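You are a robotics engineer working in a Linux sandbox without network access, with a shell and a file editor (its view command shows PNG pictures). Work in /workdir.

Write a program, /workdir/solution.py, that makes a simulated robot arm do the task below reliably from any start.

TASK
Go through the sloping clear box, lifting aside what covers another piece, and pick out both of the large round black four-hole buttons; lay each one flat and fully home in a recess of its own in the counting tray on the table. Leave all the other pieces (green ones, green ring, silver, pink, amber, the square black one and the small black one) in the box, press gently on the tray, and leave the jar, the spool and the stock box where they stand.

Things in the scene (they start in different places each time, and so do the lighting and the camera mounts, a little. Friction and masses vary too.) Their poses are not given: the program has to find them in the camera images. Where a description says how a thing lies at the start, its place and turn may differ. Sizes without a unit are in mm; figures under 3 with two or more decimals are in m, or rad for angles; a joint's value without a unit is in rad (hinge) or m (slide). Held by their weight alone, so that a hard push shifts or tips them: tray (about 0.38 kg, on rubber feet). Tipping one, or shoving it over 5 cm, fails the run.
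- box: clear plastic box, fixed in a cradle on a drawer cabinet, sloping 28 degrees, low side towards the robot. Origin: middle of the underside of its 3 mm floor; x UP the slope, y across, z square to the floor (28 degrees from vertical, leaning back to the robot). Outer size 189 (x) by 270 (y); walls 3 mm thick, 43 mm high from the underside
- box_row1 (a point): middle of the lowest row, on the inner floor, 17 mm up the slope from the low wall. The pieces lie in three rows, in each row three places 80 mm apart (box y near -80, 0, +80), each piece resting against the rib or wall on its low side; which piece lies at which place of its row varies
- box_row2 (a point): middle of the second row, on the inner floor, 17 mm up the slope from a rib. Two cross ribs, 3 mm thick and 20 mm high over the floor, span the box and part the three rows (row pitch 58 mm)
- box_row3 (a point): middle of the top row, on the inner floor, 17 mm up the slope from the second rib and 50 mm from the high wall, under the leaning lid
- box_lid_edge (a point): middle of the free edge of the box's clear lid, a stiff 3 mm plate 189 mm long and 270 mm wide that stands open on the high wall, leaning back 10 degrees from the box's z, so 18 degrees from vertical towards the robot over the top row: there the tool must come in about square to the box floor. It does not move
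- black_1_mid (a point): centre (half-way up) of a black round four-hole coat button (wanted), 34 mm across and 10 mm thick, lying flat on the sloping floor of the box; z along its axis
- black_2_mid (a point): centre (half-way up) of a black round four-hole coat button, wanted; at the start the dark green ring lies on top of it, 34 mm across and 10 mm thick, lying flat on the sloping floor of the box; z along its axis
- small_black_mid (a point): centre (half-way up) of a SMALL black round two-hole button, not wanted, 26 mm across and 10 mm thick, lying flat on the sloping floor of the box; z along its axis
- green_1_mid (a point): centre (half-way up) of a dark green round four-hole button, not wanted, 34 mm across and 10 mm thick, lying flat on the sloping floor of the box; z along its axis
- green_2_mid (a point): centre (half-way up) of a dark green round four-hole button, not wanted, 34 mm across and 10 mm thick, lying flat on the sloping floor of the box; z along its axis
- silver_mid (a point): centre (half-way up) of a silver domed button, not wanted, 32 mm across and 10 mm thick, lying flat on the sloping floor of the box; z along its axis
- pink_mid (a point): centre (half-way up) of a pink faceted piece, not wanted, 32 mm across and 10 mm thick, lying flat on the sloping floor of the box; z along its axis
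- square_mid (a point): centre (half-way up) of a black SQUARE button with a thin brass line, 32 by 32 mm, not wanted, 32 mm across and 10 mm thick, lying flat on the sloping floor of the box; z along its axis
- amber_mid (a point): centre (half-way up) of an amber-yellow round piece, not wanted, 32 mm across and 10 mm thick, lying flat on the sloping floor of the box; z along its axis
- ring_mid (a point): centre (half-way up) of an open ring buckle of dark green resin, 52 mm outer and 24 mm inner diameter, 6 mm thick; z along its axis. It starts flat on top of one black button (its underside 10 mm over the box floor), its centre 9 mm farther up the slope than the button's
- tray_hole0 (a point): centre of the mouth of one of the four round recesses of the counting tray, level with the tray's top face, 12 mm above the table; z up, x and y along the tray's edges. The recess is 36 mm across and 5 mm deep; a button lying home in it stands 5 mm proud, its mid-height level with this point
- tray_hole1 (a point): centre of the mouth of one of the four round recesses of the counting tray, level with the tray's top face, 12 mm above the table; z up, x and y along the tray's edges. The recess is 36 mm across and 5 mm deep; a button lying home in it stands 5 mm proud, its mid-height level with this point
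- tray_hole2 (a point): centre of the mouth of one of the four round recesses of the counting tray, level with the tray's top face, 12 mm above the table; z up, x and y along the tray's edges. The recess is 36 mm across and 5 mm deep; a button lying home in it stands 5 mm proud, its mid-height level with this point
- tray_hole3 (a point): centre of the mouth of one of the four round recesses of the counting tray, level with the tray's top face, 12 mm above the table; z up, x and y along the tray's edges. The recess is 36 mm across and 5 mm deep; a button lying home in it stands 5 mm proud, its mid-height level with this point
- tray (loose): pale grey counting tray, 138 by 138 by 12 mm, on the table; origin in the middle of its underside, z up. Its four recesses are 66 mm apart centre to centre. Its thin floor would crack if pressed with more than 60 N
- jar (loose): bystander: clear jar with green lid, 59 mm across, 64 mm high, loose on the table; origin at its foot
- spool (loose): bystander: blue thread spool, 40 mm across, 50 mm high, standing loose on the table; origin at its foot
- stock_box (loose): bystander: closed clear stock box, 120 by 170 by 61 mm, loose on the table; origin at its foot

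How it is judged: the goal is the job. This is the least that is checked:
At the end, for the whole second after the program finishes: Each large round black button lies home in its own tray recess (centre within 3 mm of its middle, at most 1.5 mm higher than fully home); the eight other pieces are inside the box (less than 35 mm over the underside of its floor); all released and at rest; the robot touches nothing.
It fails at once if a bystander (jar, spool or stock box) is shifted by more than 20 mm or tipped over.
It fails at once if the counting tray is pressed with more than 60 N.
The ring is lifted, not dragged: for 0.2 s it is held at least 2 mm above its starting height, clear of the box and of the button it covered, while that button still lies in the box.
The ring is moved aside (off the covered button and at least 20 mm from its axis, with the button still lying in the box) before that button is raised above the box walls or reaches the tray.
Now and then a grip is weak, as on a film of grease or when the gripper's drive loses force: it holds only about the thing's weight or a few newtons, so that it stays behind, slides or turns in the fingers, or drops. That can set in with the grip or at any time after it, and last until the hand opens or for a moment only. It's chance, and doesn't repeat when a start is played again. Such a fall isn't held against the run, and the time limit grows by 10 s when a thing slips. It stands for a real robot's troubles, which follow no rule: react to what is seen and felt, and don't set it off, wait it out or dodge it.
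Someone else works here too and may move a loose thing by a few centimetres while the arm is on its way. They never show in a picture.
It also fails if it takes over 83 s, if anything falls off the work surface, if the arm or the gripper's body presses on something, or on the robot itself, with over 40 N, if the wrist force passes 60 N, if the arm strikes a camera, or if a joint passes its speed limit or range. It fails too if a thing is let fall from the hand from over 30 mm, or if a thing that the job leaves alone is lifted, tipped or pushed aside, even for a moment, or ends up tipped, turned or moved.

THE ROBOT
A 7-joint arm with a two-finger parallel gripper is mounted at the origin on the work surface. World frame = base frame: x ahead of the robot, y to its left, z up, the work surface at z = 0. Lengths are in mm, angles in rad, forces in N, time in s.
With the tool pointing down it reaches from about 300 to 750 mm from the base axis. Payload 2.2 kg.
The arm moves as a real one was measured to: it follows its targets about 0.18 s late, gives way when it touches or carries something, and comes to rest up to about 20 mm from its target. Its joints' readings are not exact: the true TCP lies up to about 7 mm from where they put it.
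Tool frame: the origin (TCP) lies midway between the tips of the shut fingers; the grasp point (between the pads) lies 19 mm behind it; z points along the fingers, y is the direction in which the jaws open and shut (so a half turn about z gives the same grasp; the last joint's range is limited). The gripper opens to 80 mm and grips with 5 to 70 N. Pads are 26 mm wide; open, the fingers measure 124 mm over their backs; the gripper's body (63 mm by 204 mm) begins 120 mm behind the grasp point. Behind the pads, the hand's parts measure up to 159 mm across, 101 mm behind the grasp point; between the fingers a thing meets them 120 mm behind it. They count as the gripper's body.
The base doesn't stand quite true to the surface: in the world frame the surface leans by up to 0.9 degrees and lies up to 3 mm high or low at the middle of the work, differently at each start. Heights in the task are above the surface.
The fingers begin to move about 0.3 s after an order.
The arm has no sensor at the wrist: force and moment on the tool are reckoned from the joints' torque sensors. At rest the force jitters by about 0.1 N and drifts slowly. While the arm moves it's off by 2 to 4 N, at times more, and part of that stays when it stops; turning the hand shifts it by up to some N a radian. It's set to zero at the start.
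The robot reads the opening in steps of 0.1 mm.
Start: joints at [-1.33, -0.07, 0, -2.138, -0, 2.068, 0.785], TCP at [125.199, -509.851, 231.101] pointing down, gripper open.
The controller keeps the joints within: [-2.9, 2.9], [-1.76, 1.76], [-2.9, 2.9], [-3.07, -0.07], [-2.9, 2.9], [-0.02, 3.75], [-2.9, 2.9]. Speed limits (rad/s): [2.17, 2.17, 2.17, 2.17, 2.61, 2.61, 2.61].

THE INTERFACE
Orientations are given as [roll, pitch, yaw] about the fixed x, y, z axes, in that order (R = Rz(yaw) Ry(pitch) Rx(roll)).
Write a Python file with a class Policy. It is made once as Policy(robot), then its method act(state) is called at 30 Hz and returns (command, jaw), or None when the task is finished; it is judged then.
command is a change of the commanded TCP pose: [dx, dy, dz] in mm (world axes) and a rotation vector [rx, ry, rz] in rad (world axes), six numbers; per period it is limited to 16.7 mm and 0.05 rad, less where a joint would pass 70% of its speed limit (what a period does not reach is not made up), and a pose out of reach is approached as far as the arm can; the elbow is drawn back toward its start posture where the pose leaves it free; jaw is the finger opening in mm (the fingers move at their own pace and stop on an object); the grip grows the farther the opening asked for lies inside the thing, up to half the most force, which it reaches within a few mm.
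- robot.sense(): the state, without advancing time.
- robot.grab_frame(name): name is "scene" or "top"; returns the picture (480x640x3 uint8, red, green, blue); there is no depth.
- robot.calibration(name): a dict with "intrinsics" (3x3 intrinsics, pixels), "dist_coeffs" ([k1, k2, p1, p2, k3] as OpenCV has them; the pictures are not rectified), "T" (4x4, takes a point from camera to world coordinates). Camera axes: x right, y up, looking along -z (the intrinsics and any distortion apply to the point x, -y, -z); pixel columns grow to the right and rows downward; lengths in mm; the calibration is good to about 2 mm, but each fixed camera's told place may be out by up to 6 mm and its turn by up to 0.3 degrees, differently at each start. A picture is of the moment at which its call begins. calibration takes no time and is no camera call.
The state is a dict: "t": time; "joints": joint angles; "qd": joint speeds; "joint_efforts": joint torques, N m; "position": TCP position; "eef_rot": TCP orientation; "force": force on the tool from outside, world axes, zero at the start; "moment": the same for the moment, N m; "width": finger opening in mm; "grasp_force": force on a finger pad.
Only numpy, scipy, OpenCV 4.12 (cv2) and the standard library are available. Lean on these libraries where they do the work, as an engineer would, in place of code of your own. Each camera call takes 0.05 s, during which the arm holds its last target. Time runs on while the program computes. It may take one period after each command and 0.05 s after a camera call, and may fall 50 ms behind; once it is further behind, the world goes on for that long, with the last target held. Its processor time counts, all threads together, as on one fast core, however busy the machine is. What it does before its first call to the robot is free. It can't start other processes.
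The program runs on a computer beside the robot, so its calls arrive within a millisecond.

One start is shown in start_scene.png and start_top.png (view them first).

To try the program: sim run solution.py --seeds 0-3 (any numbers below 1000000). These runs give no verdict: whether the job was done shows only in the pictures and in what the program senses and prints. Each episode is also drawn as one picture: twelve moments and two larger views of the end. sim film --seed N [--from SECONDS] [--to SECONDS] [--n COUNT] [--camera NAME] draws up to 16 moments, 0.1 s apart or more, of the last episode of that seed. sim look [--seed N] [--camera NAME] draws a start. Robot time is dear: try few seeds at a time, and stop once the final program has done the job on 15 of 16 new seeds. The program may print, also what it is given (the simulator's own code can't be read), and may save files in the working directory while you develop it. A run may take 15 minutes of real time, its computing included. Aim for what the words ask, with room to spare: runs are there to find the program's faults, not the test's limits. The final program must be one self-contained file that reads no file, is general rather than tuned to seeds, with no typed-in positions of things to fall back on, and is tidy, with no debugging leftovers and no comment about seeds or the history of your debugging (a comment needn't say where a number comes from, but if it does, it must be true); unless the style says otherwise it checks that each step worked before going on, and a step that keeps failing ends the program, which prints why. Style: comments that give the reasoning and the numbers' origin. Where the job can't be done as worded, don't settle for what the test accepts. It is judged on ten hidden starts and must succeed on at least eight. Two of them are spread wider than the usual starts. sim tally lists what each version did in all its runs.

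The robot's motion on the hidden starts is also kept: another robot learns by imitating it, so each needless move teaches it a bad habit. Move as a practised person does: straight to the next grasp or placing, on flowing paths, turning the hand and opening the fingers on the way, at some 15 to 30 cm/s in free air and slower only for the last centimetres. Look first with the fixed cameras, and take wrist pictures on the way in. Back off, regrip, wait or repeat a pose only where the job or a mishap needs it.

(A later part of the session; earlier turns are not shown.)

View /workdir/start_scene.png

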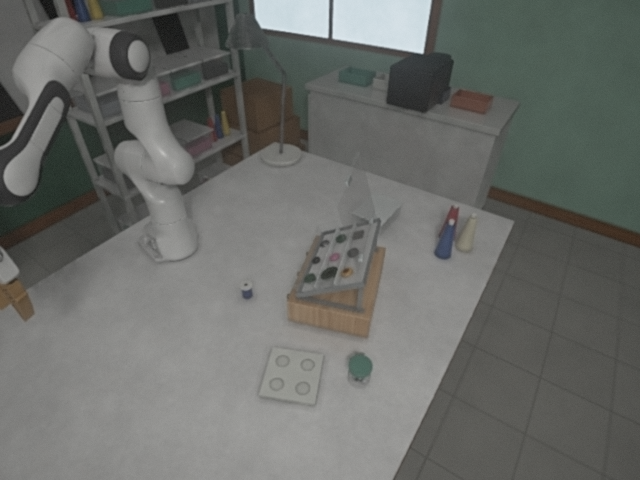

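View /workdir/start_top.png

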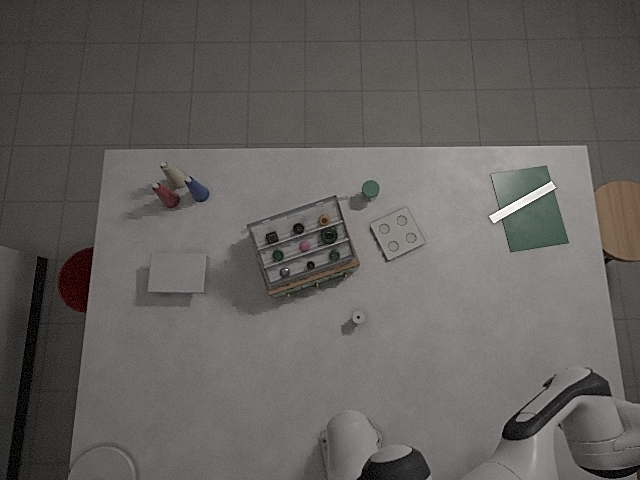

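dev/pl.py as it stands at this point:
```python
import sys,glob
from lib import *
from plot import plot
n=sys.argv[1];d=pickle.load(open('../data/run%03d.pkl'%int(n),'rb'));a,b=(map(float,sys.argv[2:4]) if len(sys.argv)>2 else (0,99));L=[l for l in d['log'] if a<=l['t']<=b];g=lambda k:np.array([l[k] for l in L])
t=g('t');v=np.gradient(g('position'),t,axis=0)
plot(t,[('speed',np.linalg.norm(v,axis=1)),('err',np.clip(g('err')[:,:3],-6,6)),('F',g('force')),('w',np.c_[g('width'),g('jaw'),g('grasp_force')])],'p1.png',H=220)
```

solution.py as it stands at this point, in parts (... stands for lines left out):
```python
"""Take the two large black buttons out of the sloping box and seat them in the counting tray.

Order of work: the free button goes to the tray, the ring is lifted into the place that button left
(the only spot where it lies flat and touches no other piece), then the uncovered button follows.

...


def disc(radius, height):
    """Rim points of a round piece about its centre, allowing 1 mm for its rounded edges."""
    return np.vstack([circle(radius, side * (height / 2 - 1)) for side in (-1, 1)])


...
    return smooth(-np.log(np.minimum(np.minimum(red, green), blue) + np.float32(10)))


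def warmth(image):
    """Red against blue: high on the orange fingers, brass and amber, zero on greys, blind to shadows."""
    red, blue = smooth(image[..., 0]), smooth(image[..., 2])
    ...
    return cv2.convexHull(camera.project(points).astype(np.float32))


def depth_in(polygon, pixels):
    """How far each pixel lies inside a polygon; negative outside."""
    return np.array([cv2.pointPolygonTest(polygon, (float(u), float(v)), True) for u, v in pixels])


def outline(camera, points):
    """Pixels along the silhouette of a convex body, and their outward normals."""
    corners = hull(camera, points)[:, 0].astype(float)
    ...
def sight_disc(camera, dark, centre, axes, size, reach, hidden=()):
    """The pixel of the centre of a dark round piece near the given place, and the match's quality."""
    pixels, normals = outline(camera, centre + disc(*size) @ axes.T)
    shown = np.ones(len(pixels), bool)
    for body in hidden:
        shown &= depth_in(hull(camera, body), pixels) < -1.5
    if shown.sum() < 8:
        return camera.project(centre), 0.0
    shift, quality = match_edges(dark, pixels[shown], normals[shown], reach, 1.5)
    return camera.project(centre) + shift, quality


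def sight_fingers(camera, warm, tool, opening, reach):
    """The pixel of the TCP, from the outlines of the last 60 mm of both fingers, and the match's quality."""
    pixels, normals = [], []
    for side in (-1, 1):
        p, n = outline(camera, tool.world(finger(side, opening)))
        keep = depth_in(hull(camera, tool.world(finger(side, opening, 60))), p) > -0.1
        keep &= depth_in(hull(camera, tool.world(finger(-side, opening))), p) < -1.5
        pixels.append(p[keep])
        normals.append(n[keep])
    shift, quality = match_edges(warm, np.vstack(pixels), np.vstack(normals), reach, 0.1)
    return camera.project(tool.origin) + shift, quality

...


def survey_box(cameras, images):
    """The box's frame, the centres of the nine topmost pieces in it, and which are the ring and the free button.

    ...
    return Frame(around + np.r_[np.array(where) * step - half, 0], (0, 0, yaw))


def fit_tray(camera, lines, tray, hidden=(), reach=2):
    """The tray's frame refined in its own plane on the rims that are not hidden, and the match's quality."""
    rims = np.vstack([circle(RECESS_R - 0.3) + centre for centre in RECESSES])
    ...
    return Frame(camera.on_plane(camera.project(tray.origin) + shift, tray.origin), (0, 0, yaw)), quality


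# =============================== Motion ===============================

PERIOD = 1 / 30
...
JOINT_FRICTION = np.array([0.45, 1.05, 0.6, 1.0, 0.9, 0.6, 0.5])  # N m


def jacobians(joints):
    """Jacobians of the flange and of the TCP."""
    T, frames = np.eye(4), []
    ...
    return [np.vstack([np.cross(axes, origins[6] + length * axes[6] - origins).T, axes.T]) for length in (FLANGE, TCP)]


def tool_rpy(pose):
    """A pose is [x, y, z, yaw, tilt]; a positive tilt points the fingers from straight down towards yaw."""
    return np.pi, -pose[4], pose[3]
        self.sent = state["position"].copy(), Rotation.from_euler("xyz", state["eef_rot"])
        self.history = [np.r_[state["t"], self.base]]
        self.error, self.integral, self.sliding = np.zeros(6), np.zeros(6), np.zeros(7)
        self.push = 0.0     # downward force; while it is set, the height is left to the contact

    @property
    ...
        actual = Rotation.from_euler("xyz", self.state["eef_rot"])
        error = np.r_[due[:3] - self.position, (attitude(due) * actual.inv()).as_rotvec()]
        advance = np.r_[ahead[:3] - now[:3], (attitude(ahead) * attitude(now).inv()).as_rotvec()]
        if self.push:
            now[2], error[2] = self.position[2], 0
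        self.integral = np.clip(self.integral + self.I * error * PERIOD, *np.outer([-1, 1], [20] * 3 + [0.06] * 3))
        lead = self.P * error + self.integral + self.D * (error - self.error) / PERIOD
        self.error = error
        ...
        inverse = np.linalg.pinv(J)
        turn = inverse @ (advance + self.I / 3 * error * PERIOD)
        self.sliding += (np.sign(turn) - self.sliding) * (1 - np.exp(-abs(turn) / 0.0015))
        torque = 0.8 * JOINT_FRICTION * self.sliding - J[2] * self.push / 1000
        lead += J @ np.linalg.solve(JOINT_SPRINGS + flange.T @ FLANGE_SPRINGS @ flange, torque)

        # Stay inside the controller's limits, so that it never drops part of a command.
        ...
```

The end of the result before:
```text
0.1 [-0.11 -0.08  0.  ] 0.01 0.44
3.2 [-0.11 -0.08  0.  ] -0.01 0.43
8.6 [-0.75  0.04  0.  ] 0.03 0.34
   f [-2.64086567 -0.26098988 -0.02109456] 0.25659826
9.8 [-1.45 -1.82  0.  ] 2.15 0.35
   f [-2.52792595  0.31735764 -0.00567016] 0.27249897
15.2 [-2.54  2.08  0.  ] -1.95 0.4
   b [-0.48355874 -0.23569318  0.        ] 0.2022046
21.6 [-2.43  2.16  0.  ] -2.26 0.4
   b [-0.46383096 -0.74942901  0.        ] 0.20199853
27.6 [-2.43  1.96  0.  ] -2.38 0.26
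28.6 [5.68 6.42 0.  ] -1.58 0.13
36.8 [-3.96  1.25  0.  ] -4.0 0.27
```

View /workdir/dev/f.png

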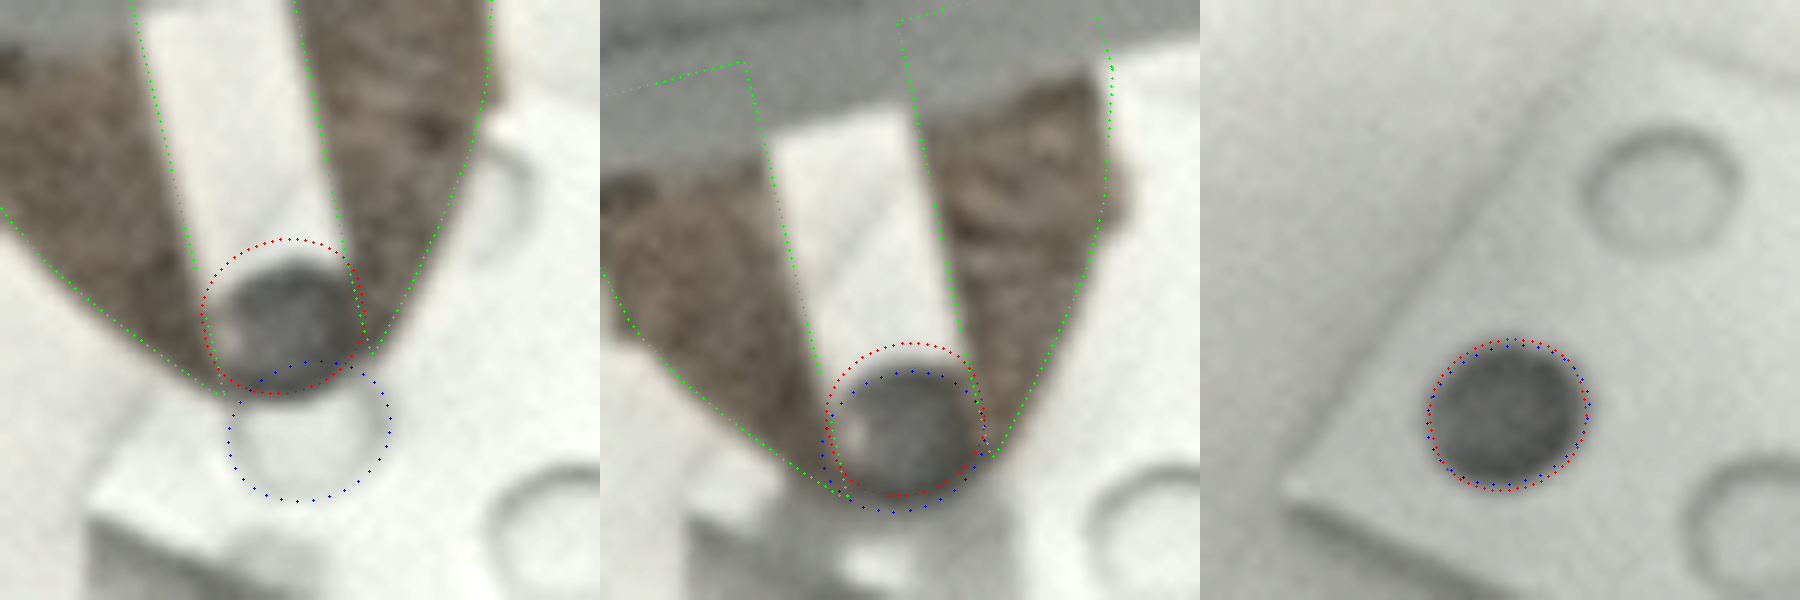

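```bash
cd /workdir/dev; python3 - <<'E'
s=open('base.py').read()
s=s.replace('''def warmth(image):''','''def shade(image):
    """Minus the brightness, in units of the table's. Linear, so blur does not move an edge in it."""
    grey = smooth(cv2.cvtColor(image, cv2.COLOR_RGB2GRAY))
    return -grey / np.median(grey[200::8, 160:480:8])


def warmth(image):''')
s=s.replace('''    """Rim points of a round piece about its centre, allowing 1 mm for its rounded edges."""
    return np.vstack([circle(radius, side * (height / 2 - 1)) for side in (-1, 1)])''','''    """Rim points of a round piece about its centre, drawn in a little for its rounded edges."""
    return np.vstack([circle(radius - 0.5, side * (height / 2 - 2)) for side in (-1, 1)])''')
a=s.index('def fit_tray');b=s.index('# =============================== Motion')
s=s[:a]+'''def fit_tray(camera, lines, tray, hidden=(), reach=2, turn=True):
    """The tray's frame refined in its own plane on the rims that are not hidden, and the match's quality."""
    rims = np.vstack([circle(RECESS_R - 0.3) + centre for centre in RECESSES])
    rims = rims[in_view(camera, camera.project(tray.world(rims)), hidden, 3)]
    if len(rims) < 24:
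        return tray, 0.0

    def fit(yaw):
        pixels = camera.project(Frame(tray.origin, (0, 0, yaw)).world(rims))
        return best_shift(lambda shifts: np.tanh(sample(lines, pixels + shifts) / 0.08).mean(-1), reach)

    yaw = tray.yaw
    if turn:
        turns = np.radians([-2, 0, 2])
        a, b, _ = np.polyfit(turns, [fit(yaw + t)[1] for t in turns], 2)
        yaw += np.clip(-b / (2 * min(a, -1e-6)), 2 * turns[0], 2 * turns[-1])
    shift, quality = fit(yaw)
    return Frame(camera.on_plane(camera.project(tray.origin) + shift, tray.origin), (0, 0, yaw)), quality


def dark_spots(camera, dark, frame, half, radius, count=12):
    """Points on the xy plane of a frame where a disc of this radius is darkest against its surround."""
    step = 2.5
    radii = np.hypot(*np.mgrid[-15:16, -15:16]) * step
    inner, outer = radii < radius - 2, abs(radii - radius - 5) < 3
    response = cv2.filter2D(camera.rectify(dark, frame, half, step), -1, inner / inner.sum() - outer / outer.sum())
    rows, columns = np.nonzero((response == cv2.dilate(response, np.ones((9, 9)))) & (response > 0.2))
    order = np.argsort(-response[rows, columns])[:count]
    return [frame.world([columns[i] * step - half[0], rows[i] * step - half[1], 0]) for i in order]


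'''+s[b:]
a=s.index('def depth_in');b=s.index('def outline')
s=s[:b]+'''def in_view(camera, pixels, bodies, margin):
    """Which pixels lie at least margin outside the silhouettes of all these convex bodies."""
    return np.all([depth_in(hull(camera, body), pixels) < -margin for body in bodies] + [np.ones(len(pixels))], axis=0)


'''+s[b:]
s=s.replace('''    shown = np.ones(len(pixels), bool)
    for body in hidden:
        shown &= depth_in(hull(camera, body), pixels) < -1.5
''','''    shown = in_view(camera, pixels, hidden, 1.0)
''').replace("keep &= depth_in(hull(camera, tool.world(finger(-side, opening))), p) < -1.5","keep &= in_view(camera, p, [tool.world(finger(-side, opening)), *hidden], 1.5)")
s=s.replace("def sight_fingers(camera, warm, tool, opening, reach):","def sight_fingers(camera, feature, cap, tool, opening, reach, hidden=()):").replace("match_edges(warm, np.vstack(pixels), np.vstack(normals), reach, 0.1)","match_edges(feature, np.vstack(pixels), np.vstack(normals), reach, cap)")
a=s.index('def jacobians');b=s.index('def tool_rpy')
s=s[:a]+'''def joint_axes(joints):
    """The origins and directions of the seven joint axes."""
    T, frames = np.eye(4), []
    for (a, d, alpha), q in zip(LINKS, joints):
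        c, s, ca, sa = np.cos(q), np.sin(q), np.cos(alpha), np.sin(alpha)
        T = T @ [[c, -s, 0, a], [s * ca, c * ca, -sa, -d * sa], [s * sa, c * sa, ca, d * ca], [0, 0, 0, 1]]
        frames.append(T)
    return np.array(frames)[:, :3, 3], np.array(frames)[:, :3, 2]


def jacobians(joints):
    """Jacobians of the flange and of the TCP."""
    origins, axes = joint_axes(joints)
    return [np.vstack([np.cross(axes, origins[6] + length * axes[6] - origins).T, axes.T]) for length in (FLANGE, TCP)]


'''+s[b:]
s=s.replace("self.push = 0.0     # downward force; while it is set, the height is left to the contact","self.push = None    # force to exert; while it is set, the height is left to the contact")
s=s.replace("        if self.push:\n            now[2], error[2] = self.position[2], 0\n","        if self.push is not None:\n            now[2], error[2] = self.position[2], 0\n")
s=s.replace(" - J[2] * self.push / 1000\n","\n        if self.push is not None:\n            torque += self.push @ J[:3] / 1000\n")
open('base.py','w').write(s)
E
cat > task.py <<'E'


# =============================== The job ===============================

HOVER = 62.0        # tips over the box floor when travelling: 22 mm above the walls
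PROUD = 4.5         # a held button stands this far out of the tips, so that it can enter its 5 mm recess
UPHILL = 2.5        # the pads sit this far up the slope from a button's centre: 6.5 mm clear of the rib
SHORT = 3.5         # a button is set down this far short of its recess, so that its drop can be felt
PRESS = 3.0         # N on the tray while sliding: too little for the friction to drag the tray along
FIRM = 20.0         # N on a pad; a sound grip reaches 35 N
TRIES = 4
BODY = np.array([[x, y, z] for x in (-32, 32) for y in np.linspace(-102, 102, 5) for z in (-139, -205)])


def clearance(box, pose, opening):
    """About how far the hand stays from the box (taken as full), its lid and the cabinet under it."""
    hand = np.vstack([finger(-1, opening), finger(1, opening), BODY, circle(55, -260, 8), circle(55, -330, 8)])
    points = Frame(pose[:3], tool_rpy(pose)).world(hand)
    local = box.local(points)
    level = Frame(box.origin, (0, 0, box.yaw)).local(points)
    # In the pictures the cabinet reaches about 115 mm from the box's origin along it and 145 mm across.
    block = np.column_stack([abs(level[:, :2]) - [115, 145], local[:, 2] - WALL_TOP])
    lid = abs(Frame([BOX_HALF[0], 0, WALL_TOP], (0, LID_LEAN, 0)).local(local) - [0, 0, LID_LENGTH / 2])
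    return min(np.linalg.norm(np.maximum(d, 0), axis=1).min() for d in (block, lid - [2, BOX_HALF[1], LID_LENGTH / 2]))


class Piece:
    """A round piece: its centre as the cameras see it, and how high its underside is over what it lies in."""

    def __init__(self, name, centre, size, raised=0.0):
        self.name, self.centre, self.size, self.raised = name, centre, size, raised
        self.in_box = True


class View:
    """One picture, with the hand and arm as they stood when it was taken."""

    def __init__(self, robot, name, offset):
        state = robot.sense()
        self.image = robot.grab_frame(name)
        self.tool, self.opening = Frame(state["position"] + offset, state["eef_rot"]), state["width"]
        self.fingers = [self.tool.world(finger(side, self.opening)) for side in (-1, 1)]
        # Each link is taken as the hull of two balls of 70 mm radius.
        ball = np.vstack([circle(70, 0, 8), circle(50, 50, 8), circle(50, -50, 8)])
        nodes = np.vstack([joint_axes(state["joints"])[0][[1, 2, 3, 4, 6]], self.tool.world([0, 0, -270])])
        self.bodies = [*self.fingers, self.tool.world(BODY), *(np.vstack([a + ball, b + ball]) for a, b in zip(nodes, nodes[1:]))]


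class Policy:
    def __init__(self, robot):
        self.robot = robot
        self.cameras = {name: Camera(robot.calibration(name)) for name in ("top", "scene")}
        self.arm = Arm(robot.sense())
        # Where the cameras see the TCP, less where the joints put it: over the box (True), on the table (False).
        self.offsets = {}
        self.floor_felt = False
        self.grip_width = None      # the opening while a piece is held
        self.held = np.zeros(3)     # that piece's centre in the tool frame
        self.filled = []            # numbers of the recesses in which a button lies
        self.steps = self.job()

    def act(self, state):
        self.arm.state = state
        try:
            if self.grip_width is not None and state["width"] < self.grip_width - 3:
                self.grip_width = None
                self.steps.throw(Mishap("it slipped out of the fingers"))
            else:
                next(self.steps)
        except StopIteration:
            return None
        except Failure as reason:
            print("Stopped:", reason)
            return None
        return self.arm.command(), self.arm.jaw

    def job(self):
        free, ring, covered = self.survey()
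        vacated = self.box.local(free.centre)[1]
        yield from self.persist(free, self.transfer_button(free) for _ in range(TRIES))
E
cat > task.py <<'E'


# =============================== The job ===============================

HOVER = 62.0        # tips over the box floor when travelling: 22 mm above the walls
PROUD = 4.5         # a held button stands this far out of the tips, so that it can enter its 5 mm recess
UPHILL = 2.5        # the pads sit this far up the slope from a button's centre: 6.5 mm clear of the rib
SHORT = 3.5         # a button is set down this far short of its recess, so that its drop can be felt
PRESS = 3.0         # N on the tray while sliding: too little for the friction to drag the tray along
FIRM = 20.0         # N on a pad; a sound grip reaches 35 N
TRIES = 4
BUTTON, RING = (BUTTON_R, BUTTON_H), (RING_R, RING_H)
BODY = np.array([[x, y, z] for x in (-32, 32) for y in np.linspace(-102, 102, 5) for z in (-139, -205)])


def clearance(box, pose, opening):
    """About how far the hand stays from the box (taken as full), its lid and the cabinet under it."""
    hand = np.vstack([finger(-1, opening), finger(1, opening), BODY, circle(55, -260, 8), circle(55, -330, 8)])
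    points = Frame(pose[:3], tool_rpy(pose)).world(hand)
    local = box.local(points)
    level = Frame(box.origin, (0, 0, box.yaw)).local(points)
    # In the pictures the cabinet reaches about 115 mm from the box's origin along it and 145 mm across.
    block = np.column_stack([abs(level[:, :2]) - [115, 145], local[:, 2] - WALL_TOP])
    lid = abs(Frame([BOX_HALF[0], 0, WALL_TOP], (0, LID_LEAN, 0)).local(local) - [0, 0, LID_LENGTH / 2])
    return min(np.linalg.norm(np.maximum(d, 0), axis=1).min() for d in (block, lid - [2, BOX_HALF[1], LID_LENGTH / 2]))


class Piece:
    """A round piece. Its centre is as the cameras see it; raised is its underside's height over its ground."""

    def __init__(self, name, centre, size, raised=0.0):
        self.name, self.centre, self.size, self.raised, self.place = name, centre, size, raised, "box"


class View:
    """One picture, with the hand and the arm as they stood when it was taken."""

    def __init__(self, robot, name, camera, offset):
        state = robot.sense()
        self.image, self.camera = robot.grab_frame(name), camera
        self.tool, self.opening = Frame(state["position"] + offset, state["eef_rot"]), state["width"]
        self.fingers = [self.tool.world(finger(side, self.opening)) for side in (-1, 1)]
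        ball = np.vstack([circle(65, 0, 8), circle(45, 45, 8), circle(45, -45, 8)])     # about a link's girth
        nodes = np.vstack([joint_axes(state["joints"])[0][[1, 2, 3, 4, 6]], self.tool.world([0, 0, -270])])
        self.robot = [*self.fingers, self.tool.world(BODY), *(np.vstack([a + ball, b + ball]) for a, b in zip(nodes, nodes[1:]))]

    def level_miss(self, pixel, point):
        """How far, at the point's height, the pixel's ray passes from the point."""
        return self.camera.on_plane(pixel, point) - point


class Policy:
    def __init__(self, robot):
        self.robot = robot
        self.cameras = {name: Camera(robot.calibration(name)) for name in ("top", "scene")}
        self.arm = Arm(robot.sense())
        self.offsets = {}           # per place ("box", "table"): the TCP as seen, less as the joints put it
        self.floor_error = None     # the box floor as felt, less as seen
        self.grip_width = None      # the opening while a piece is held
        self.held = np.zeros(3)     # that piece's centre in the tool frame
        self.filled = []            # the recesses in which a button lies home
        self.steps = self.job()

    def act(self, state):
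        self.arm.state = state
        try:
            if self.grip_width is not None and state["width"] < self.grip_width - 3:
                self.grip_width = None
                self.steps.throw(Mishap("it slipped out of the fingers"))
            else:
                next(self.steps)
        except StopIteration:
            return None
        except Failure as reason:
            print("Stopped:", reason)
            return None
        return self.arm.command(), self.arm.jaw

    def job(self):
        self.survey()
        self.vacated = self.box.local(self.free.centre)[1]
        for piece, step in ((self.free, self.move_button), (self.ring, self.move_ring), (self.covered, self.move_button)):
            for _ in range(TRIES):
                try:
                    yield from step(piece)
                    break
                except Mishap as mishap:
                    print(f"The {piece.name}: {mishap}; looking again")
                    yield from self.recover(piece)
                    if self.is_done(piece):
                        break
            else:
                raise Failure(f"the {piece.name} could not be placed in {TRIES} tries")
            print(f"The {piece.name} is placed")
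        yield from self.follow(-Arm.BLEND)

    # ---- Seeing ----

    def offset(self, place):
        return self.offsets.get(place, self.offsets.get("box", np.zeros(3)))

    def view(self, name, place):
        return View(self.robot, name, self.cameras[name], self.offset(place))

    def survey(self):
        """Find the box, the pieces and the tray before the arm gets in the way."""
        cameras = list(self.cameras.values())
        self.first = {name: self.robot.grab_frame(name) for name in self.cameras}
        self.box, centres, ring, free = survey_box(cameras, list(self.first.values()))
        self.others = [self.box.world(c) for i, c in enumerate(centres) if i not in (ring, free)]
        self.free = Piece("free button", self.box.world(centres[free]), BUTTON)
        self.ring = Piece("ring", self.box.world(centres[ring]), RING, raised=BUTTON_H)
        self.covered = Piece("covered button", self.box.world([ROW_STOPS[1] + BUTTON_R, centres[ring, 1], FLOOR + BUTTON_H / 2]), BUTTON)

        lines = [grooves(image) for image in self.first.values()]
        tray = rough_tray(cameras[0], lines[0], np.array([500, 0, TRAY_H]), (300, 600))    # all within reach
        fits = [fit_tray(camera, l, tray, reach=reach) for camera, l, reach in zip(cameras, lines, (2, 6))]
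        if min(quality for _, quality in fits) < 0.2:
            raise Failure("the tray is not to be seen")
        origin, miss = triangulate(cameras, [camera.project(fit.origin) for camera, (fit, _) in zip(cameras, fits)])
        self.tray = fit_tray(cameras[1], lines[1], Frame(origin, fits[1][0].rpy))[0]
        log('survey', self.box.origin, np.degrees(self.box.rpy), centres[free], centres[ring], 'tray', self.tray.origin, miss, [f[1] for f in fits], [np.degrees(f[0].yaw) for f in fits])

    def track_tray(self, view, hidden=()):
        """Follow the tray, which someone may have moved. False if it cannot be made out."""
        lines, camera, old = grooves(view.image), view.camera, self.tray
        hidden = [*hidden, *view.robot]

        def fit(tray, turn):
            buttons = [tray.world(RECESSES[i] + disc(*BUTTON)) for i in self.filled]
            return fit_tray(camera, lines, tray, hidden + buttons, turn=turn)

        tray, quality = fit(old, False)
        log('tray', tray.origin - old.origin, quality)
        if quality > 0.3 and np.linalg.norm(tray.origin - old.origin) < 0.6:
            return True
        rough = rough_tray(camera, lines, old.origin, (110, 110))
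        # The tray looks the same after a quarter turn: keep the numbering of its recesses.
        rough = Frame(rough.origin, (0, 0, old.yaw + (rough.yaw - old.yaw + np.pi / 4) % (np.pi / 2) - np.pi / 4))
        tray, quality = max((fit(start, True) for start in (old, rough)), key=lambda f: f[1])
        log('tray moved', tray.origin - old.origin, np.degrees(tray.yaw - old.yaw), quality)
        if quality > 0.25:
            self.tray = tray
        return quality > 0.25

    def axes_at(self, place):
        return self.box.axes if place == "box" else np.eye(3)

    def aim(self, piece):
        """On the way in, see the fingers and the piece together, and bend the path by what was wrong."""
        place, axes = piece.place, self.axes_at(piece.place)
        views, shifts = [], []
        for name in ("top", "scene") if place == "box" else ("scene",):    # over the table the arm blocks "top"
            view = self.view(name, place)
            new_warmth = warmth(view.image) - np.maximum(warmth(self.first[name]), 0)
            pixel, quality = sight_fingers(view.camera, new_warmth, 0.1, view.tool, view.opening, 2 if place in self.offsets else 7)
            log(name, pixel - view.camera.project(view.tool.origin), quality)
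            if quality < 0.1:
                raise Mishap("the fingers are not to be seen")
            views.append(view)
            shifts.append(pixel - view.camera.project(view.tool.origin))
            yield
        view = views[0]
        tcp = view.tool.origin
        pixels = [v.camera.project(tcp) + shift for v, shift in zip(views, shifts)]
        seen = triangulate([v.camera for v in views], pixels)[0] if place == "box" else view.camera.on_plane(pixels[0], tcp)
        if place == "box" and self.floor_error is not None:     # a touch gives the height better than the cameras
            seen = view.camera.on_plane(pixels[0], tcp, axes[:, 2])
        self.offsets[place] = self.offset(place) + seen - tcp

        pixel, quality = sight_disc(view.camera, darkness(view.image), piece.centre, axes, piece.size, 2, view.fingers)
        moved = view.camera.on_plane(pixel, piece.centre, axes[:, 2]) - piece.centre
        log('aim', self.offsets[place], 'piece', moved @ axes, quality)
        if quality < 0.12 or np.linalg.norm(moved) > 7:
            raise Mishap("it is not where it was")
        if place == "box":
            moved = axes[:, 1] * (moved @ axes[:, 1])     # up the slope, the rib it rests on fixes its place
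        piece.centre = piece.centre + moved
        self.arm.shift(tcp - seen + moved)

    def find(self, piece):
        """Look for a piece that went astray, in the box and on the table; True if it was found."""
        radius, height = piece.size
        known = self.others + [self.tray.world(RECESSES[i]) for i in self.filled]
        if piece is not self.ring:
            known += [self.ring.centre]
        views = {name: self.view(name, "box") for name in self.cameras}
        self.track_tray(views["scene"])
        in_box = Frame(self.box.world([0, 0, FLOOR + height / 2]), self.box.rpy)
        on_table = Frame([500, 0, self.tray.origin[2] - TRAY_H + height / 2])
        found = []
        for name, place, plane, half in (("top", "box", in_box, BOX_HALF + 10), ("top", "table", on_table, (300, 600)),
                                         ("scene", "table", on_table, (300, 600))):
            view, camera = views[name], self.cameras[name]
            dark = darkness(view.image)
            # On the table only what was not there at the start counts.
            news = dark if place == "box" else dark - darkness(self.first[name])
            for point in dark_spots(camera, news, plane, half, radius, 30):
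                pixel = camera.project(point)
                local = self.box.local(camera.on_plane(pixel, in_box.origin, in_box.normal))
                if (place == "box") != all(abs(local[:2]) < BOX_HALF - 10) or not in_view(camera, [pixel], view.robot, 0)[0]:
                    continue
                if any(np.linalg.norm(camera.project(k) - pixel) < 4.5 for k in known):
                    continue
                on_tray = camera.on_plane(pixel, self.tray.origin + UP * height / 2)
                if place == "table" and all(abs(self.tray.local(on_tray)[:2]) < TRAY_HALF):
                    point = on_tray
                pixel, quality = sight_disc(camera, dark, point, plane.axes, piece.size, 2, view.fingers)
                found.append((quality + 0.1 * (name == "top"), place, camera.on_plane(pixel, point, plane.normal), quality))
        found.sort(key=lambda f: -f[0])
        log('find', *[np.r_[f[2], f[3]] for f in found[:3]])
        if not found or found[0][3] < 0.15:
            return False
        _, piece.place, piece.centre, _ = found[0]
        piece.raised = 0.0
        if piece is self.ring and np.linalg.norm(piece.centre - self.covered.centre) < BUTTON_R + 2:
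            piece.raised = BUTTON_H
            piece.centre = self.cameras["top"].on_plane(self.cameras["top"].project(piece.centre), piece.centre + BUTTON_H * self.box.normal, self.box.normal)
        self.views = views
        return True

    def home_error(self, view, recess):
        """How far from home in this recess a button is seen."""
        mouth = self.tray.world(RECESSES[recess])
        pixel, quality = sight_disc(view.camera, shade(view.image), mouth, np.eye(3), BUTTON, 3, view.robot)
        log('home', view.level_miss(pixel, mouth), quality)
        return np.linalg.norm(view.level_miss(pixel, mouth)) if quality > 0.08 else np.inf

    def is_done(self, piece):
        """Whether a piece that was found again needs no more handling."""
        if piece is self.ring:
            return piece.place == "box" and self.ring_lifted and np.linalg.norm(piece.centre - self.covered.centre) > 60
        recess = np.argmin(np.linalg.norm(self.tray.world(RECESSES) - piece.centre, axis=1))
        for view in self.views.values():
            if not self.track_tray(view, [piece.centre + disc(*BUTTON)]) or self.home_error(view, recess) > 1.5:
                self.track_tray(self.views["scene"], [piece.centre + disc(*BUTTON)])
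                return False
        self.filled.append(recess)
        return True

    # ---- Moving ----

    def pose(self, place, point, yaw=None):
        """The arm's pose for a TCP seen at this point: square to the box floor, or upright at the given yaw."""
        if place == "box":
            return np.r_[point - self.offset(place) + (self.floor_error or 0) * self.box.normal, self.box.yaw, SLOPE]
        return np.r_[point - self.offset(place), yaw, 0]

    def over_box(self, x, y, height):
        return self.pose("box", self.box.world([x, y, FLOOR + height]))

    def travel(self, pose):
        """Go fast to a pose. A way into or out of the box passes high enough over its walls, and with the
        hand square to the floor, since an upright hand would strike the lid."""
        ends = [self.box.local(p[:3] + self.offset("box")) for p in (self.arm.goal, pose)]
        edge = BOX_HALF + 45
        inside = [all(abs(end[:2]) < edge) for end in ends]
        if inside[0] != inside[1]:
            a, b = ends if inside[0] else ends[::-1]
            way = b - a + 1e-9
            x, y, z = a + way * min((np.sign(way[:2]) * edge - a[:2]) / way[:2])
            self.arm.go(self.over_box(min(x, 20), y, max(z - FLOOR, HOVER)), FAST)
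        self.arm.go(pose, FAST)

    def follow(self, left=0.0):
        while self.arm.left() > left:
            yield

    def descend(self, down, touch):
        """Follow the path until it is all but done (False) or the hand meets something (True).

        With touch set, the path is meant to end beyond a surface. A pad of the open hand feels a touch
        at once; with a piece held, it shows as a jump of the wrist force, whose level drifts too much."""
        arm, forces = self.arm, []
        while arm.left() > (-Arm.BLEND - 0.3 if touch else -Arm.BLEND / 2):
            forces.append(-arm.state["force"] @ down)
            self.rest_force = np.median(forces[-12:-3] or forces)
            speed = (jacobians(arm.state["joints"])[1] @ arm.state["qd"])[:3] @ down
            held_up = speed < CREEP / 2 and (forces[-1] - self.rest_force > 2.5 or arm.error[:3] @ down > 3)
            if held_up or (self.grip_width is None and arm.state["grasp_force"] > 0.8):
                log('contact', forces[-1] - self.rest_force, speed, arm.error[:3] @ down, arm.state["grasp_force"], v=2)
                arm.stay()
                return True
            yield
        return False

    def grip(self, piece):
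        """Close on a piece. A grip that stays weak is let go and taken again, since it would not hold."""
        arm, across = self.arm, 2 * piece.size[0]
        for _ in range(2):
            arm.jaw, deadline = across - 14, arm.clock + 0.9
            while arm.state["grasp_force"] < FIRM and arm.clock < deadline:
                yield
            log('grip', arm.state["width"], arm.state["grasp_force"])
            # The fingers bend: a firm grip reads some 3 to 5 mm less than the piece's width.
            if not across - 7.5 < arm.state["width"] < across + 1:
                raise Mishap("the fingers did not close on it")
            if arm.state["grasp_force"] >= FIRM:
                break
            yield from self.release(across + 4)
        else:
            raise Mishap("the grip stays weak")
        self.grip_width = arm.state["width"] - 1

    def release(self, opening):
        self.grip_width, self.arm.jaw = None, opening
        width, deadline = self.arm.state["width"], self.arm.clock + 1
        while self.arm.state["width"] < min(width + 2, opening - 1) and self.arm.clock < deadline:
            yield

    def facing_camera(self, point):
        """The yaw at which the scene camera looks between the fingers."""
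        toward = self.cameras["scene"].place - point
        return np.arctan2(toward[1], toward[0])

    def pick(self, piece):
        """Take a piece by its rim, jaws across the slope, and start to lift it."""
        arm, place, (radius, height) = self.arm, piece.place, piece.size
        axes, yaw = self.axes_at(place), None
        up = axes[:, 2]
        # Beside a side wall the backs of the fingers leave 12 mm of spare opening for a button, 8 for the ring.
        arm.jaw = 2 * radius + (7 if piece is self.ring else 11)
        lead = -up * (height / 2 + piece.raised)
        if place == "table":
            arm.jaw += 6
            yaws = self.facing_camera(piece.centre) + np.radians([0, 20, -20, 40, -40, 60, 80, 100, 120])
            rooms = [min(clearance(self.box, self.pose(place, piece.centre + UP * z, y), arm.jaw) for z in (0, 60, 120)) for y in yaws]
            if max(rooms) < 1:
                raise Failure(f"the {piece.name} lies too close to the cabinet for the hand")
            yaw = yaws[np.argmax(np.minimum(rooms, 15))]
        elif piece is not self.ring:
            lead = lead + axes[:, 0] * UPHILL

        def at(tips):
            return self.pose(place, piece.centre + lead + up * tips, yaw)

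        self.travel(at(HOVER + 16 if place == "box" else 110))
        arm.go(at(45), 65 if place == "box" else 110)
        yield from self.follow(0.05)
        yield from self.aim(piece)
        arm.go(at(24), 65)
        if piece.raised:
            arm.go(at(piece.raised - 2), SLOW)
            if (yield from self.descend(-up, touch=False)):
                raise Mishap("a finger landed on something")
            ground = at(0)
        else:
            arm.go(at(5), SLOW)
            arm.go(at(-9), CREEP)
            touched = yield from self.descend(-up, touch=True)
            level = (arm.position - at(0)[:3]) @ up
            log('floor', touched, (arm.position - at(0)[:3]) @ axes)
            if not touched or level > 6:
                raise Mishap("a finger landed on something" if touched else "nothing was felt under it")
            if place == "box":
                self.floor_error = (self.floor_error or 0) + level
            else:
                self.offsets[place] = self.offsets[place] - level * up
            arm.go(at(1 if piece is self.ring else PROUD), SLOW)
            yield from self.follow(-0.12)
        yield from self.grip(piece)
        tool = Frame(arm.position, arm.state["eef_rot"])
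        self.held = tool.local(self.pose(place, piece.centre, yaw)[:3]) * [1, 0, 1]
        log('held', self.held)
        if place == "box":
            lead = lead + axes[:, 0] * 1.5      # away from the rib
        arm.go(at(42 if piece is self.ring and place == "box" else HOVER if place == "box" else 70), BRISK)

    def move_ring(self, ring):
        arm = self.arm
        self.ring_lifted = getattr(self, "ring_lifted", False)
        yield from self.pick(ring)
        # Just short of the rib, and far enough from the side wall for the fingers to open.
        x, y = ROW_STOPS[2] + RING_R + 3, np.clip(self.vacated, -73, 73)
        lowest = self.held[2] + RING_H / 2
        self.travel(self.over_box(x, y, 42 if ring.place == "box" else HOVER))
        arm.go(self.over_box(x, y, 20), 90)
        arm.go(self.over_box(x, y, max(lowest, 0) + 1), SLOW)
        yield from self.follow(0.6)
        self.ring_lifted = True
        yield from self.descend(-self.box.normal, touch=False)
        level = (arm.position - self.over_box(x, y, 0)[:3]) @ self.box.normal
        log('ring down', level)
        yield from self.release(2 * RING_R + 4)
        ring.place, ring.raised = "box", 0.0
        ring.centre = self.box.world([ROW_STOPS[2] + RING_R, y, FLOOR + RING_H / 2])
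        arm.go(self.over_box(x, y, 55), BRISK)
        yield from self.follow(0.1)

    def choose_recess(self):
        """A free recess that leaves the hand room beside the box; the farthest from the scene camera is
        best, for there the hand hides least of the tray."""
        def cost(recess):
            mouth = self.tray.world(RECESSES[recess])
            room = min(clearance(self.box, self.pose("table", mouth + UP * z, self.facing_camera(mouth)), 46) for z in (0, 40, 80))
            return 10 * max(30 - room, 0) - np.linalg.norm(mouth - self.cameras["scene"].place)
        return min((i for i in range(4) if i not in self.filled), key=cost)

    def sight_held_button(self, view):
        """The pixel of the held button's centre. Sideways it lies midway between the fingers, whose long
        edges are sharper than its own; along the pads only its own outline tells."""
        camera, tool, grey = view.camera, view.tool, shade(view.image)
        pixel, quality = sight_fingers(camera, warmth(view.image), 0.1, tool, view.opening, 5)
        tool = Frame(camera.on_plane(pixel, tool.origin), tool.rpy)
        pixel, q2 = sight_fingers(camera, grey, 0.5, tool, view.opening, 1, [tool.world(self.held + disc(*BUTTON))])
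        log('fingers', (tool.origin - view.tool.origin) @ tool.axes, (camera.on_plane(pixel, tool.origin) - view.tool.origin) @ tool.axes, quality, q2)
        tool = Frame(camera.on_plane(pixel, tool.origin), tool.rpy)
        centre = tool.world(self.held)
        pixels, normals = outline(camera, tool.world(self.held + disc(*BUTTON)))
        shown = in_view(camera, pixels, [tool.world(finger(side, view.opening)) for side in (-1, 1)], 1.0)
        along = np.arange(-6, 6.01, 0.1)
        shifts = (camera.project(centre + np.outer(along, tool.axes[:, 0])) - camera.project(centre))[:, None]
        steps = (sample(grey, (pixels - normals)[shown] + shifts) - sample(grey, (pixels + normals)[shown] + shifts)).mean(1)
        log('button', along[np.argmax(steps)], steps.max())
        if quality < 0.1:
            raise Mishap("the fingers are not to be seen")
        self.held = self.held + [along[np.argmax(steps)], 0, 0]
        return tool.origin - view.tool.origin

    def move_button(self, button):
        arm = self.arm
        yield from self.pick(button)
        self.track_tray(self.view("scene", "table"))
        recess = self.choose_recess()
        yaw = self.facing_camera(self.tray.world(RECESSES[recess]))
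        hand = Frame(np.zeros(3), (np.pi, 0, yaw))

        def at(height, short=SHORT):
            """The pose that holds the button's underside this high over its recess, and short of it."""
            centre = self.tray.world(RECESSES[recess]) + UP * (height + BUTTON_H / 2) + hand.world([short, 0, 0])
            return self.pose("table", centre - hand.world(self.held), yaw)

        self.travel(at(80))
        arm.go(at(35), 90)
        yield from self.follow(0.0)
        view, planned = self.view("scene", "table"), at(0)
        self.offsets["table"] = self.offset("table") + self.sight_held_button(view)
        self.track_tray(view, [view.tool.world(self.held + disc(*BUTTON))])
        arm.shift((at(0) - planned)[:3])
        if np.linalg.norm(at(0) - planned) > 10:
            yield from self.follow(-np.linalg.norm(at(0) - planned) / SLOW)
        arm.go(at(18), 65)
        arm.go(at(4), 35)
        arm.go(at(-10), CREEP)
        yield from self.follow(arm.left() - 0.3)
        if not (yield from self.descend(-UP, touch=True)):
            raise Mishap("the tray was not felt")

        # The touch tells the true height, and with it where on the camera's ray the hand was seen.
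        level = arm.position[2] - at(0)[2]
        ray = unit(self.tray.world(RECESSES[recess]) - view.camera.place)
        log('rim', (arm.position - at(0)[:3]) @ hand.axes)
        self.offsets["table"] = self.offsets["table"] - ray * level / ray[2]
        dropped = yield from self.slide_in(at(0, short=0), hand)
        yield from self.release(2 * BUTTON_R + 8)
        log('released', (arm.position - at(0, 0)[:3]) @ hand.axes)
        arm.push = None
        arm.stay()
        arm.go_by(UP * 80, BRISK)
        if not dropped:
            raise Mishap("it was not felt to drop into its recess")
        yield from self.follow(0.0)
        view = self.view("scene", "table")
        self.filled.append(recess)
        self.track_tray(view)
        if self.home_error(view, recess) > 3:
            self.filled.pop()
            raise Mishap("it does not lie home")
        button.place = "tray"

    def slide_in(self, centred, hand):
        """Slide the button over the rim, pressing lightly, until it drops. If it does not at the middle of
        the recess, spiral out (pitch 1.2 mm, under the 2 mm of play) to 3 mm, and end in the middle."""
        arm = self.arm
        top, press = arm.position[2], 0.0
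        forward, aside = -hand.axes[:, 0], hand.axes[:, 1]
        for turn in np.arange(0, 1.9, 1 / 8):
            way = (0.8 + 1.2 * turn) * (np.cos(2 * np.pi * turn) * forward + np.sin(2 * np.pi * turn) * aside)
            arm.go(centred + np.r_[way, 0, 0], 6)
        arm.go(centred, 6)
        while arm.left() > -Arm.BLEND:
            force = arm.state["force"][2] - self.rest_force
            press = np.clip(press + 4 * (PRESS - force) * PERIOD, -8, 8)
            heading = (arm.planned(arm.clock + PERIOD) - arm.planned(arm.clock))[:3] / (6 * PERIOD)
            arm.push = 0.5 * PRESS * heading * [1, 1, 0] - press * UP      # friction coefficient about 0.5
            log('  s', (arm.position - centred[:3]) @ hand.axes, force, press, v=3)
            if arm.position[2] < top - 1.5:
                log('drop', (arm.position - centred[:3]) @ hand.axes)
                arm.stay()
                arm.push = -(press + 1.5) * UP
                return True
            yield
        return False

    def recover(self, piece):
        """Back out of a mishap and find the piece again: from where the hand is, else from out of the way."""
        arm = self.arm
        arm.push = None
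        arm.brake()
        yield from self.release(2 * piece.size[0] + 6)
        x, y, z = self.box.local(arm.goal[:3] + self.offset("box"))
        aside = np.r_[340 * unit(self.box.origin[:2]), 250, self.box.yaw, 0]
        if all(np.abs([x, y]) < BOX_HALF):
            arm.go(self.over_box(x, y, max(z, HOVER + 30)), BRISK)
            yield from self.follow(-Arm.BLEND)
            if self.find(piece):
                return
        else:
            arm.go_by(UP * max(120 - arm.goal[2], 0), BRISK)
        self.travel(aside)
        yield from self.follow(-Arm.BLEND)
        if not self.find(piece):
            raise Failure(f"the {piece.name} is nowhere to be seen")
E
sed -i 's/_V=1/_V=2/' wrap.py; cat > mk.sh <<'E'
cd /workdir; cat dev/base.py dev/task.py dev/wrap.py $1 > dev/run.py
E
sh mk.sh; cd ..; sim run dev/run.py --seeds 0-1; cd dev; python3 pl.py 1
```

View /workdir/dev/p1.png

```text
seed 0: ran (27.23 s, 0.1 s of it while the program computed)
  peaks (forces smoothed over 0.04 s; joint_speed as a share of its limit): {'wrist_N': 8.15, 'joint_speed': 0.43}
  printed:
    0.00 survey [606.09, 110.43, 154.16] [0.04, -28.33, 0.02] [41.5, -80.66, 8.0] [-7.5, 80.36, 16.0] tray [513.08, -172.17, 13.75] 0.41 [0.59, 0.44] [12.36, 11.98]
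    3.07 top [-1.05, 1.85] 0.42
    3.15 scene [-1.1, -2.3] 0.26
    3.23 aim [-5.68, 3.15, 2.39] piece [-0.45, 0.01, -0.0] 0.46
    4.47 contact 3.27 15.51 0.04 1.98
    4.47 floor True [-0.16, 0.3, 2.06]
    5.20 grip 29.77 35.42
    5.20 held [-4.92, 0.0, -1.78]
    5.20 tray [0.21, -0.24, 0.0] 0.43
    7.42 fingers [-2.8, -2.6, -0.03] [1.25, -2.33, -0.01] 0.26 0.49
    7.42 button 0.9 0.38
    7.42 tray [-0.0, 0.0, 0.0] 0.41
    8.57 contact 3.3 0.79 0.29 35.01
    8.57 rim [-0.23, -0.22, -2.54]
    9.13 drop [-0.62, 0.23, 1.55]
    9.50 released [-0.52, 0.29, 2.52]
    10.07 tray [0.1, -0.12, 0.0] 0.47
    10.07 home [-1.19, -0.09, 0.0] 0.19
    The free button is placed
    12.42 top [0.95, -0.55] 0.47
    12.50 scene [0.55, 0.0] 0.22
    12.58 aim [-4.35, 0.41, 3.11] piece [0.16, 0.14, 0.0] 0.33
    13.95 grip 48.52 35.0
    13.95 held [-0.03, 0.0, -5.09]
    15.65 ring down 5.61
    The ring is placed
    17.45 top [-1.1, 0.45] 0.39
    17.53 scene [0.65, -0.65] 0.23
    17.62 aim [-5.42, 3.55, 2.53] piece [-0.94, -0.83, 0.0] 0.44
    18.85 contact 0.78 17.59 0.01 1.05
    18.85 floor True [-0.05, -0.22, 2.01]
    19.58 grip 29.64 35.5
    19.58 held [-4.23, 0.0, -1.61]
    19.58 tray [0.21, -0.24, 0.0] 0.41
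    22.40 fingers [-3.24, -0.85, -0.01] [0.17, -0.73, -0.0] 0.26 0.47
    22.40 button 0.8 0.41
    22.40 tray [-0.77, -0.55, 0.0] 0.41
    22.40 tray moved [-0.88, -0.43, 0.0] 0.75 0.42
    23.62 contact 3.07 5.09 0.08 35.01
    23.62 rim [-0.52, -1.16, -0.74]
    24.52 drop [-0.75, 0.83, 2.39]
    24.88 released [-0.91, 0.54, 3.43]
    25.42 tray [0.0, 0.0, 0.0] 0.0
    25.42 tray moved [0.0, 0.0, 0.0] 0.0 0.0
    25.42 home [-1.38, -0.81, 0.0] 0.17
    The covered button is placed
    /workdir/data/run002.pkl
seed 1: ran (15.32 s, 0.16 s of it while the program computed)
  peaks (forces smoothed over 0.04 s; joint_speed as a share of its limit): {'wrist_N': 17.04, 'joint_speed': 0.52}
  printed:
    0.00 survey [597.62, 174.5, 132.86] [-0.04, -28.22, 23.91] [41.5, 80.7, 8.0] [-7.5, 81.91, 16.0] tray [473.45, -176.66, -5.12] 1.12 [0.59, 0.59] [85.32, 85.21]
    3.62 top [-3.3, 5.3] 0.44
    3.70 scene [-2.45, -0.2] 0.41
    3.78 aim [-13.15, 10.92, -10.72] piece [-0.2, -0.07, 0.0] 0.53
    4.82 contact 13.79 14.48 -0.16 7.49
    4.82 floor True [-0.01, 0.42, 7.62]
    The free button: a finger landed on something; looking again
    5.88 tray [-0.0, 0.0, 0.0] 0.58
    5.88 find [595.57, 261.11, 159.71, 0.45] [397.97, 374.63, -12.12, 0.29] [253.57, 355.55, -12.12, 0.16]
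    5.88 tray [1.41, 1.88, -0.0] 0.64
    5.88 tray moved [1.32, 1.72, -0.0] 0.11 0.64
    5.88 home [-1.39, -1.07, 0.0] 0.04
    5.88 tray [-1.36, -1.73, 0.0] 0.58
    5.88 tray moved [-1.36, -1.73, 0.0] -0.12 0.58
    6.42 top [1.2, -1.5] 0.42
    6.50 scene [-1.3, -1.85] 0.35
    6.58 aim [-12.82, 4.65, 0.2] piece [0.27, 0.2, -0.0] 0.46
    7.38 contact 18.77 28.17 -0.29 10.09
    7.38 floor True [-0.0, -0.1, 18.21]
    The free button: a finger landed on something; looking again
    8.38 tray [-0.0, 0.0, 0.0] 0.58
    8.38 find [595.67, 261.43, 159.83, 0.43] [391.72, 375.77, -12.12, 0.31] [312.82, 374.43, -12.12, 0.19]
    8.38 tray [1.4, 1.72, 0.0] 0.63
    8.38 tray moved [1.49, 1.71, 0.0] 0.12 0.63
    8.38 home [-1.69, -0.21, 0.0] 0.04
    8.38 tray [-1.47, -1.81, 0.0] 0.59
    8.38 tray moved [-1.47, -1.61, 0.0] -0.13 0.59
    8.92 top [-0.65, -0.3] 0.38
    9.00 scene [1.2, 2.95] 0.33
    9.08 aim [-9.58, 8.17, -11.18] piece [-0.54, -0.06, 0.0] 0.5
    10.15 contact 13.81 10.14 -0.27 7.45
    10.15 floor True [-0.1, 0.04, 6.34]
    The free button: a finger landed on something; looking again
    11.25 tray [0.11, -0.12, 0.0] 0.58
    11.25 find [595.39, 261.45, 159.7, 0.43] [388.27, 373.8, -12.12, 0.31] [305.24, 370.62, -12.12, 0.19]
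    11.25 tray [1.4, 1.72, 0.0] 0.64
    11.25 tray moved [1.49, 1.71, 0.0] 0.12 0.64
    11.25 home [-1.56, -1.22, 0.0] 0.04
    11.25 tray [-1.47, -1.81, 0.0] 0.58
    11.25 tray moved [-1.47, -1.81, 0.0] -0.16 0.58
    11.78 top [-1.0, 0.4] 0.41
    11.87 scene [-1.6, -2.55] 0.34
    11.95 aim [-13.79, 8.59, -3.37] piece [-0.13, -0.26, -0.0] 0.43
    12.82 contact 13.56 25.42 -0.26 8.57
    12.82 floor True [-0.05, -0.38, 14.83]
    The free button: a finger landed on something; looking again
    13.85 tray [-0.11, 0.12, 0.0] 0.59
    13.85 find [595.57, 260.82, 159.65, 0.45] [395.33, 370.12, -12.12, 0.31] [405.1, 536.29, -12.12, 0.27]
    13.85 tray [1.41, 1.88, 0.0] 0.63
    13.85 tray moved [1.5, 1.87, 0.0] 0.12 0.63
    13.85 home [-1.89, -1.03, 0.0] 0.04
    13.85 tray [-1.59, -1.89, 0.0] 0.59
    13.85 tray moved [-1.47, -1.81, 0.0] -0.07 0.59
    Stopped: the free button could not be placed in 4 tries
    /workdir/data/run001.pkl
seed 0 drawn, picture: /workdir/pics/film_12_0.png
seed 1 drawn, picture: /workdir/pics/film_12_1.png
2 run
```

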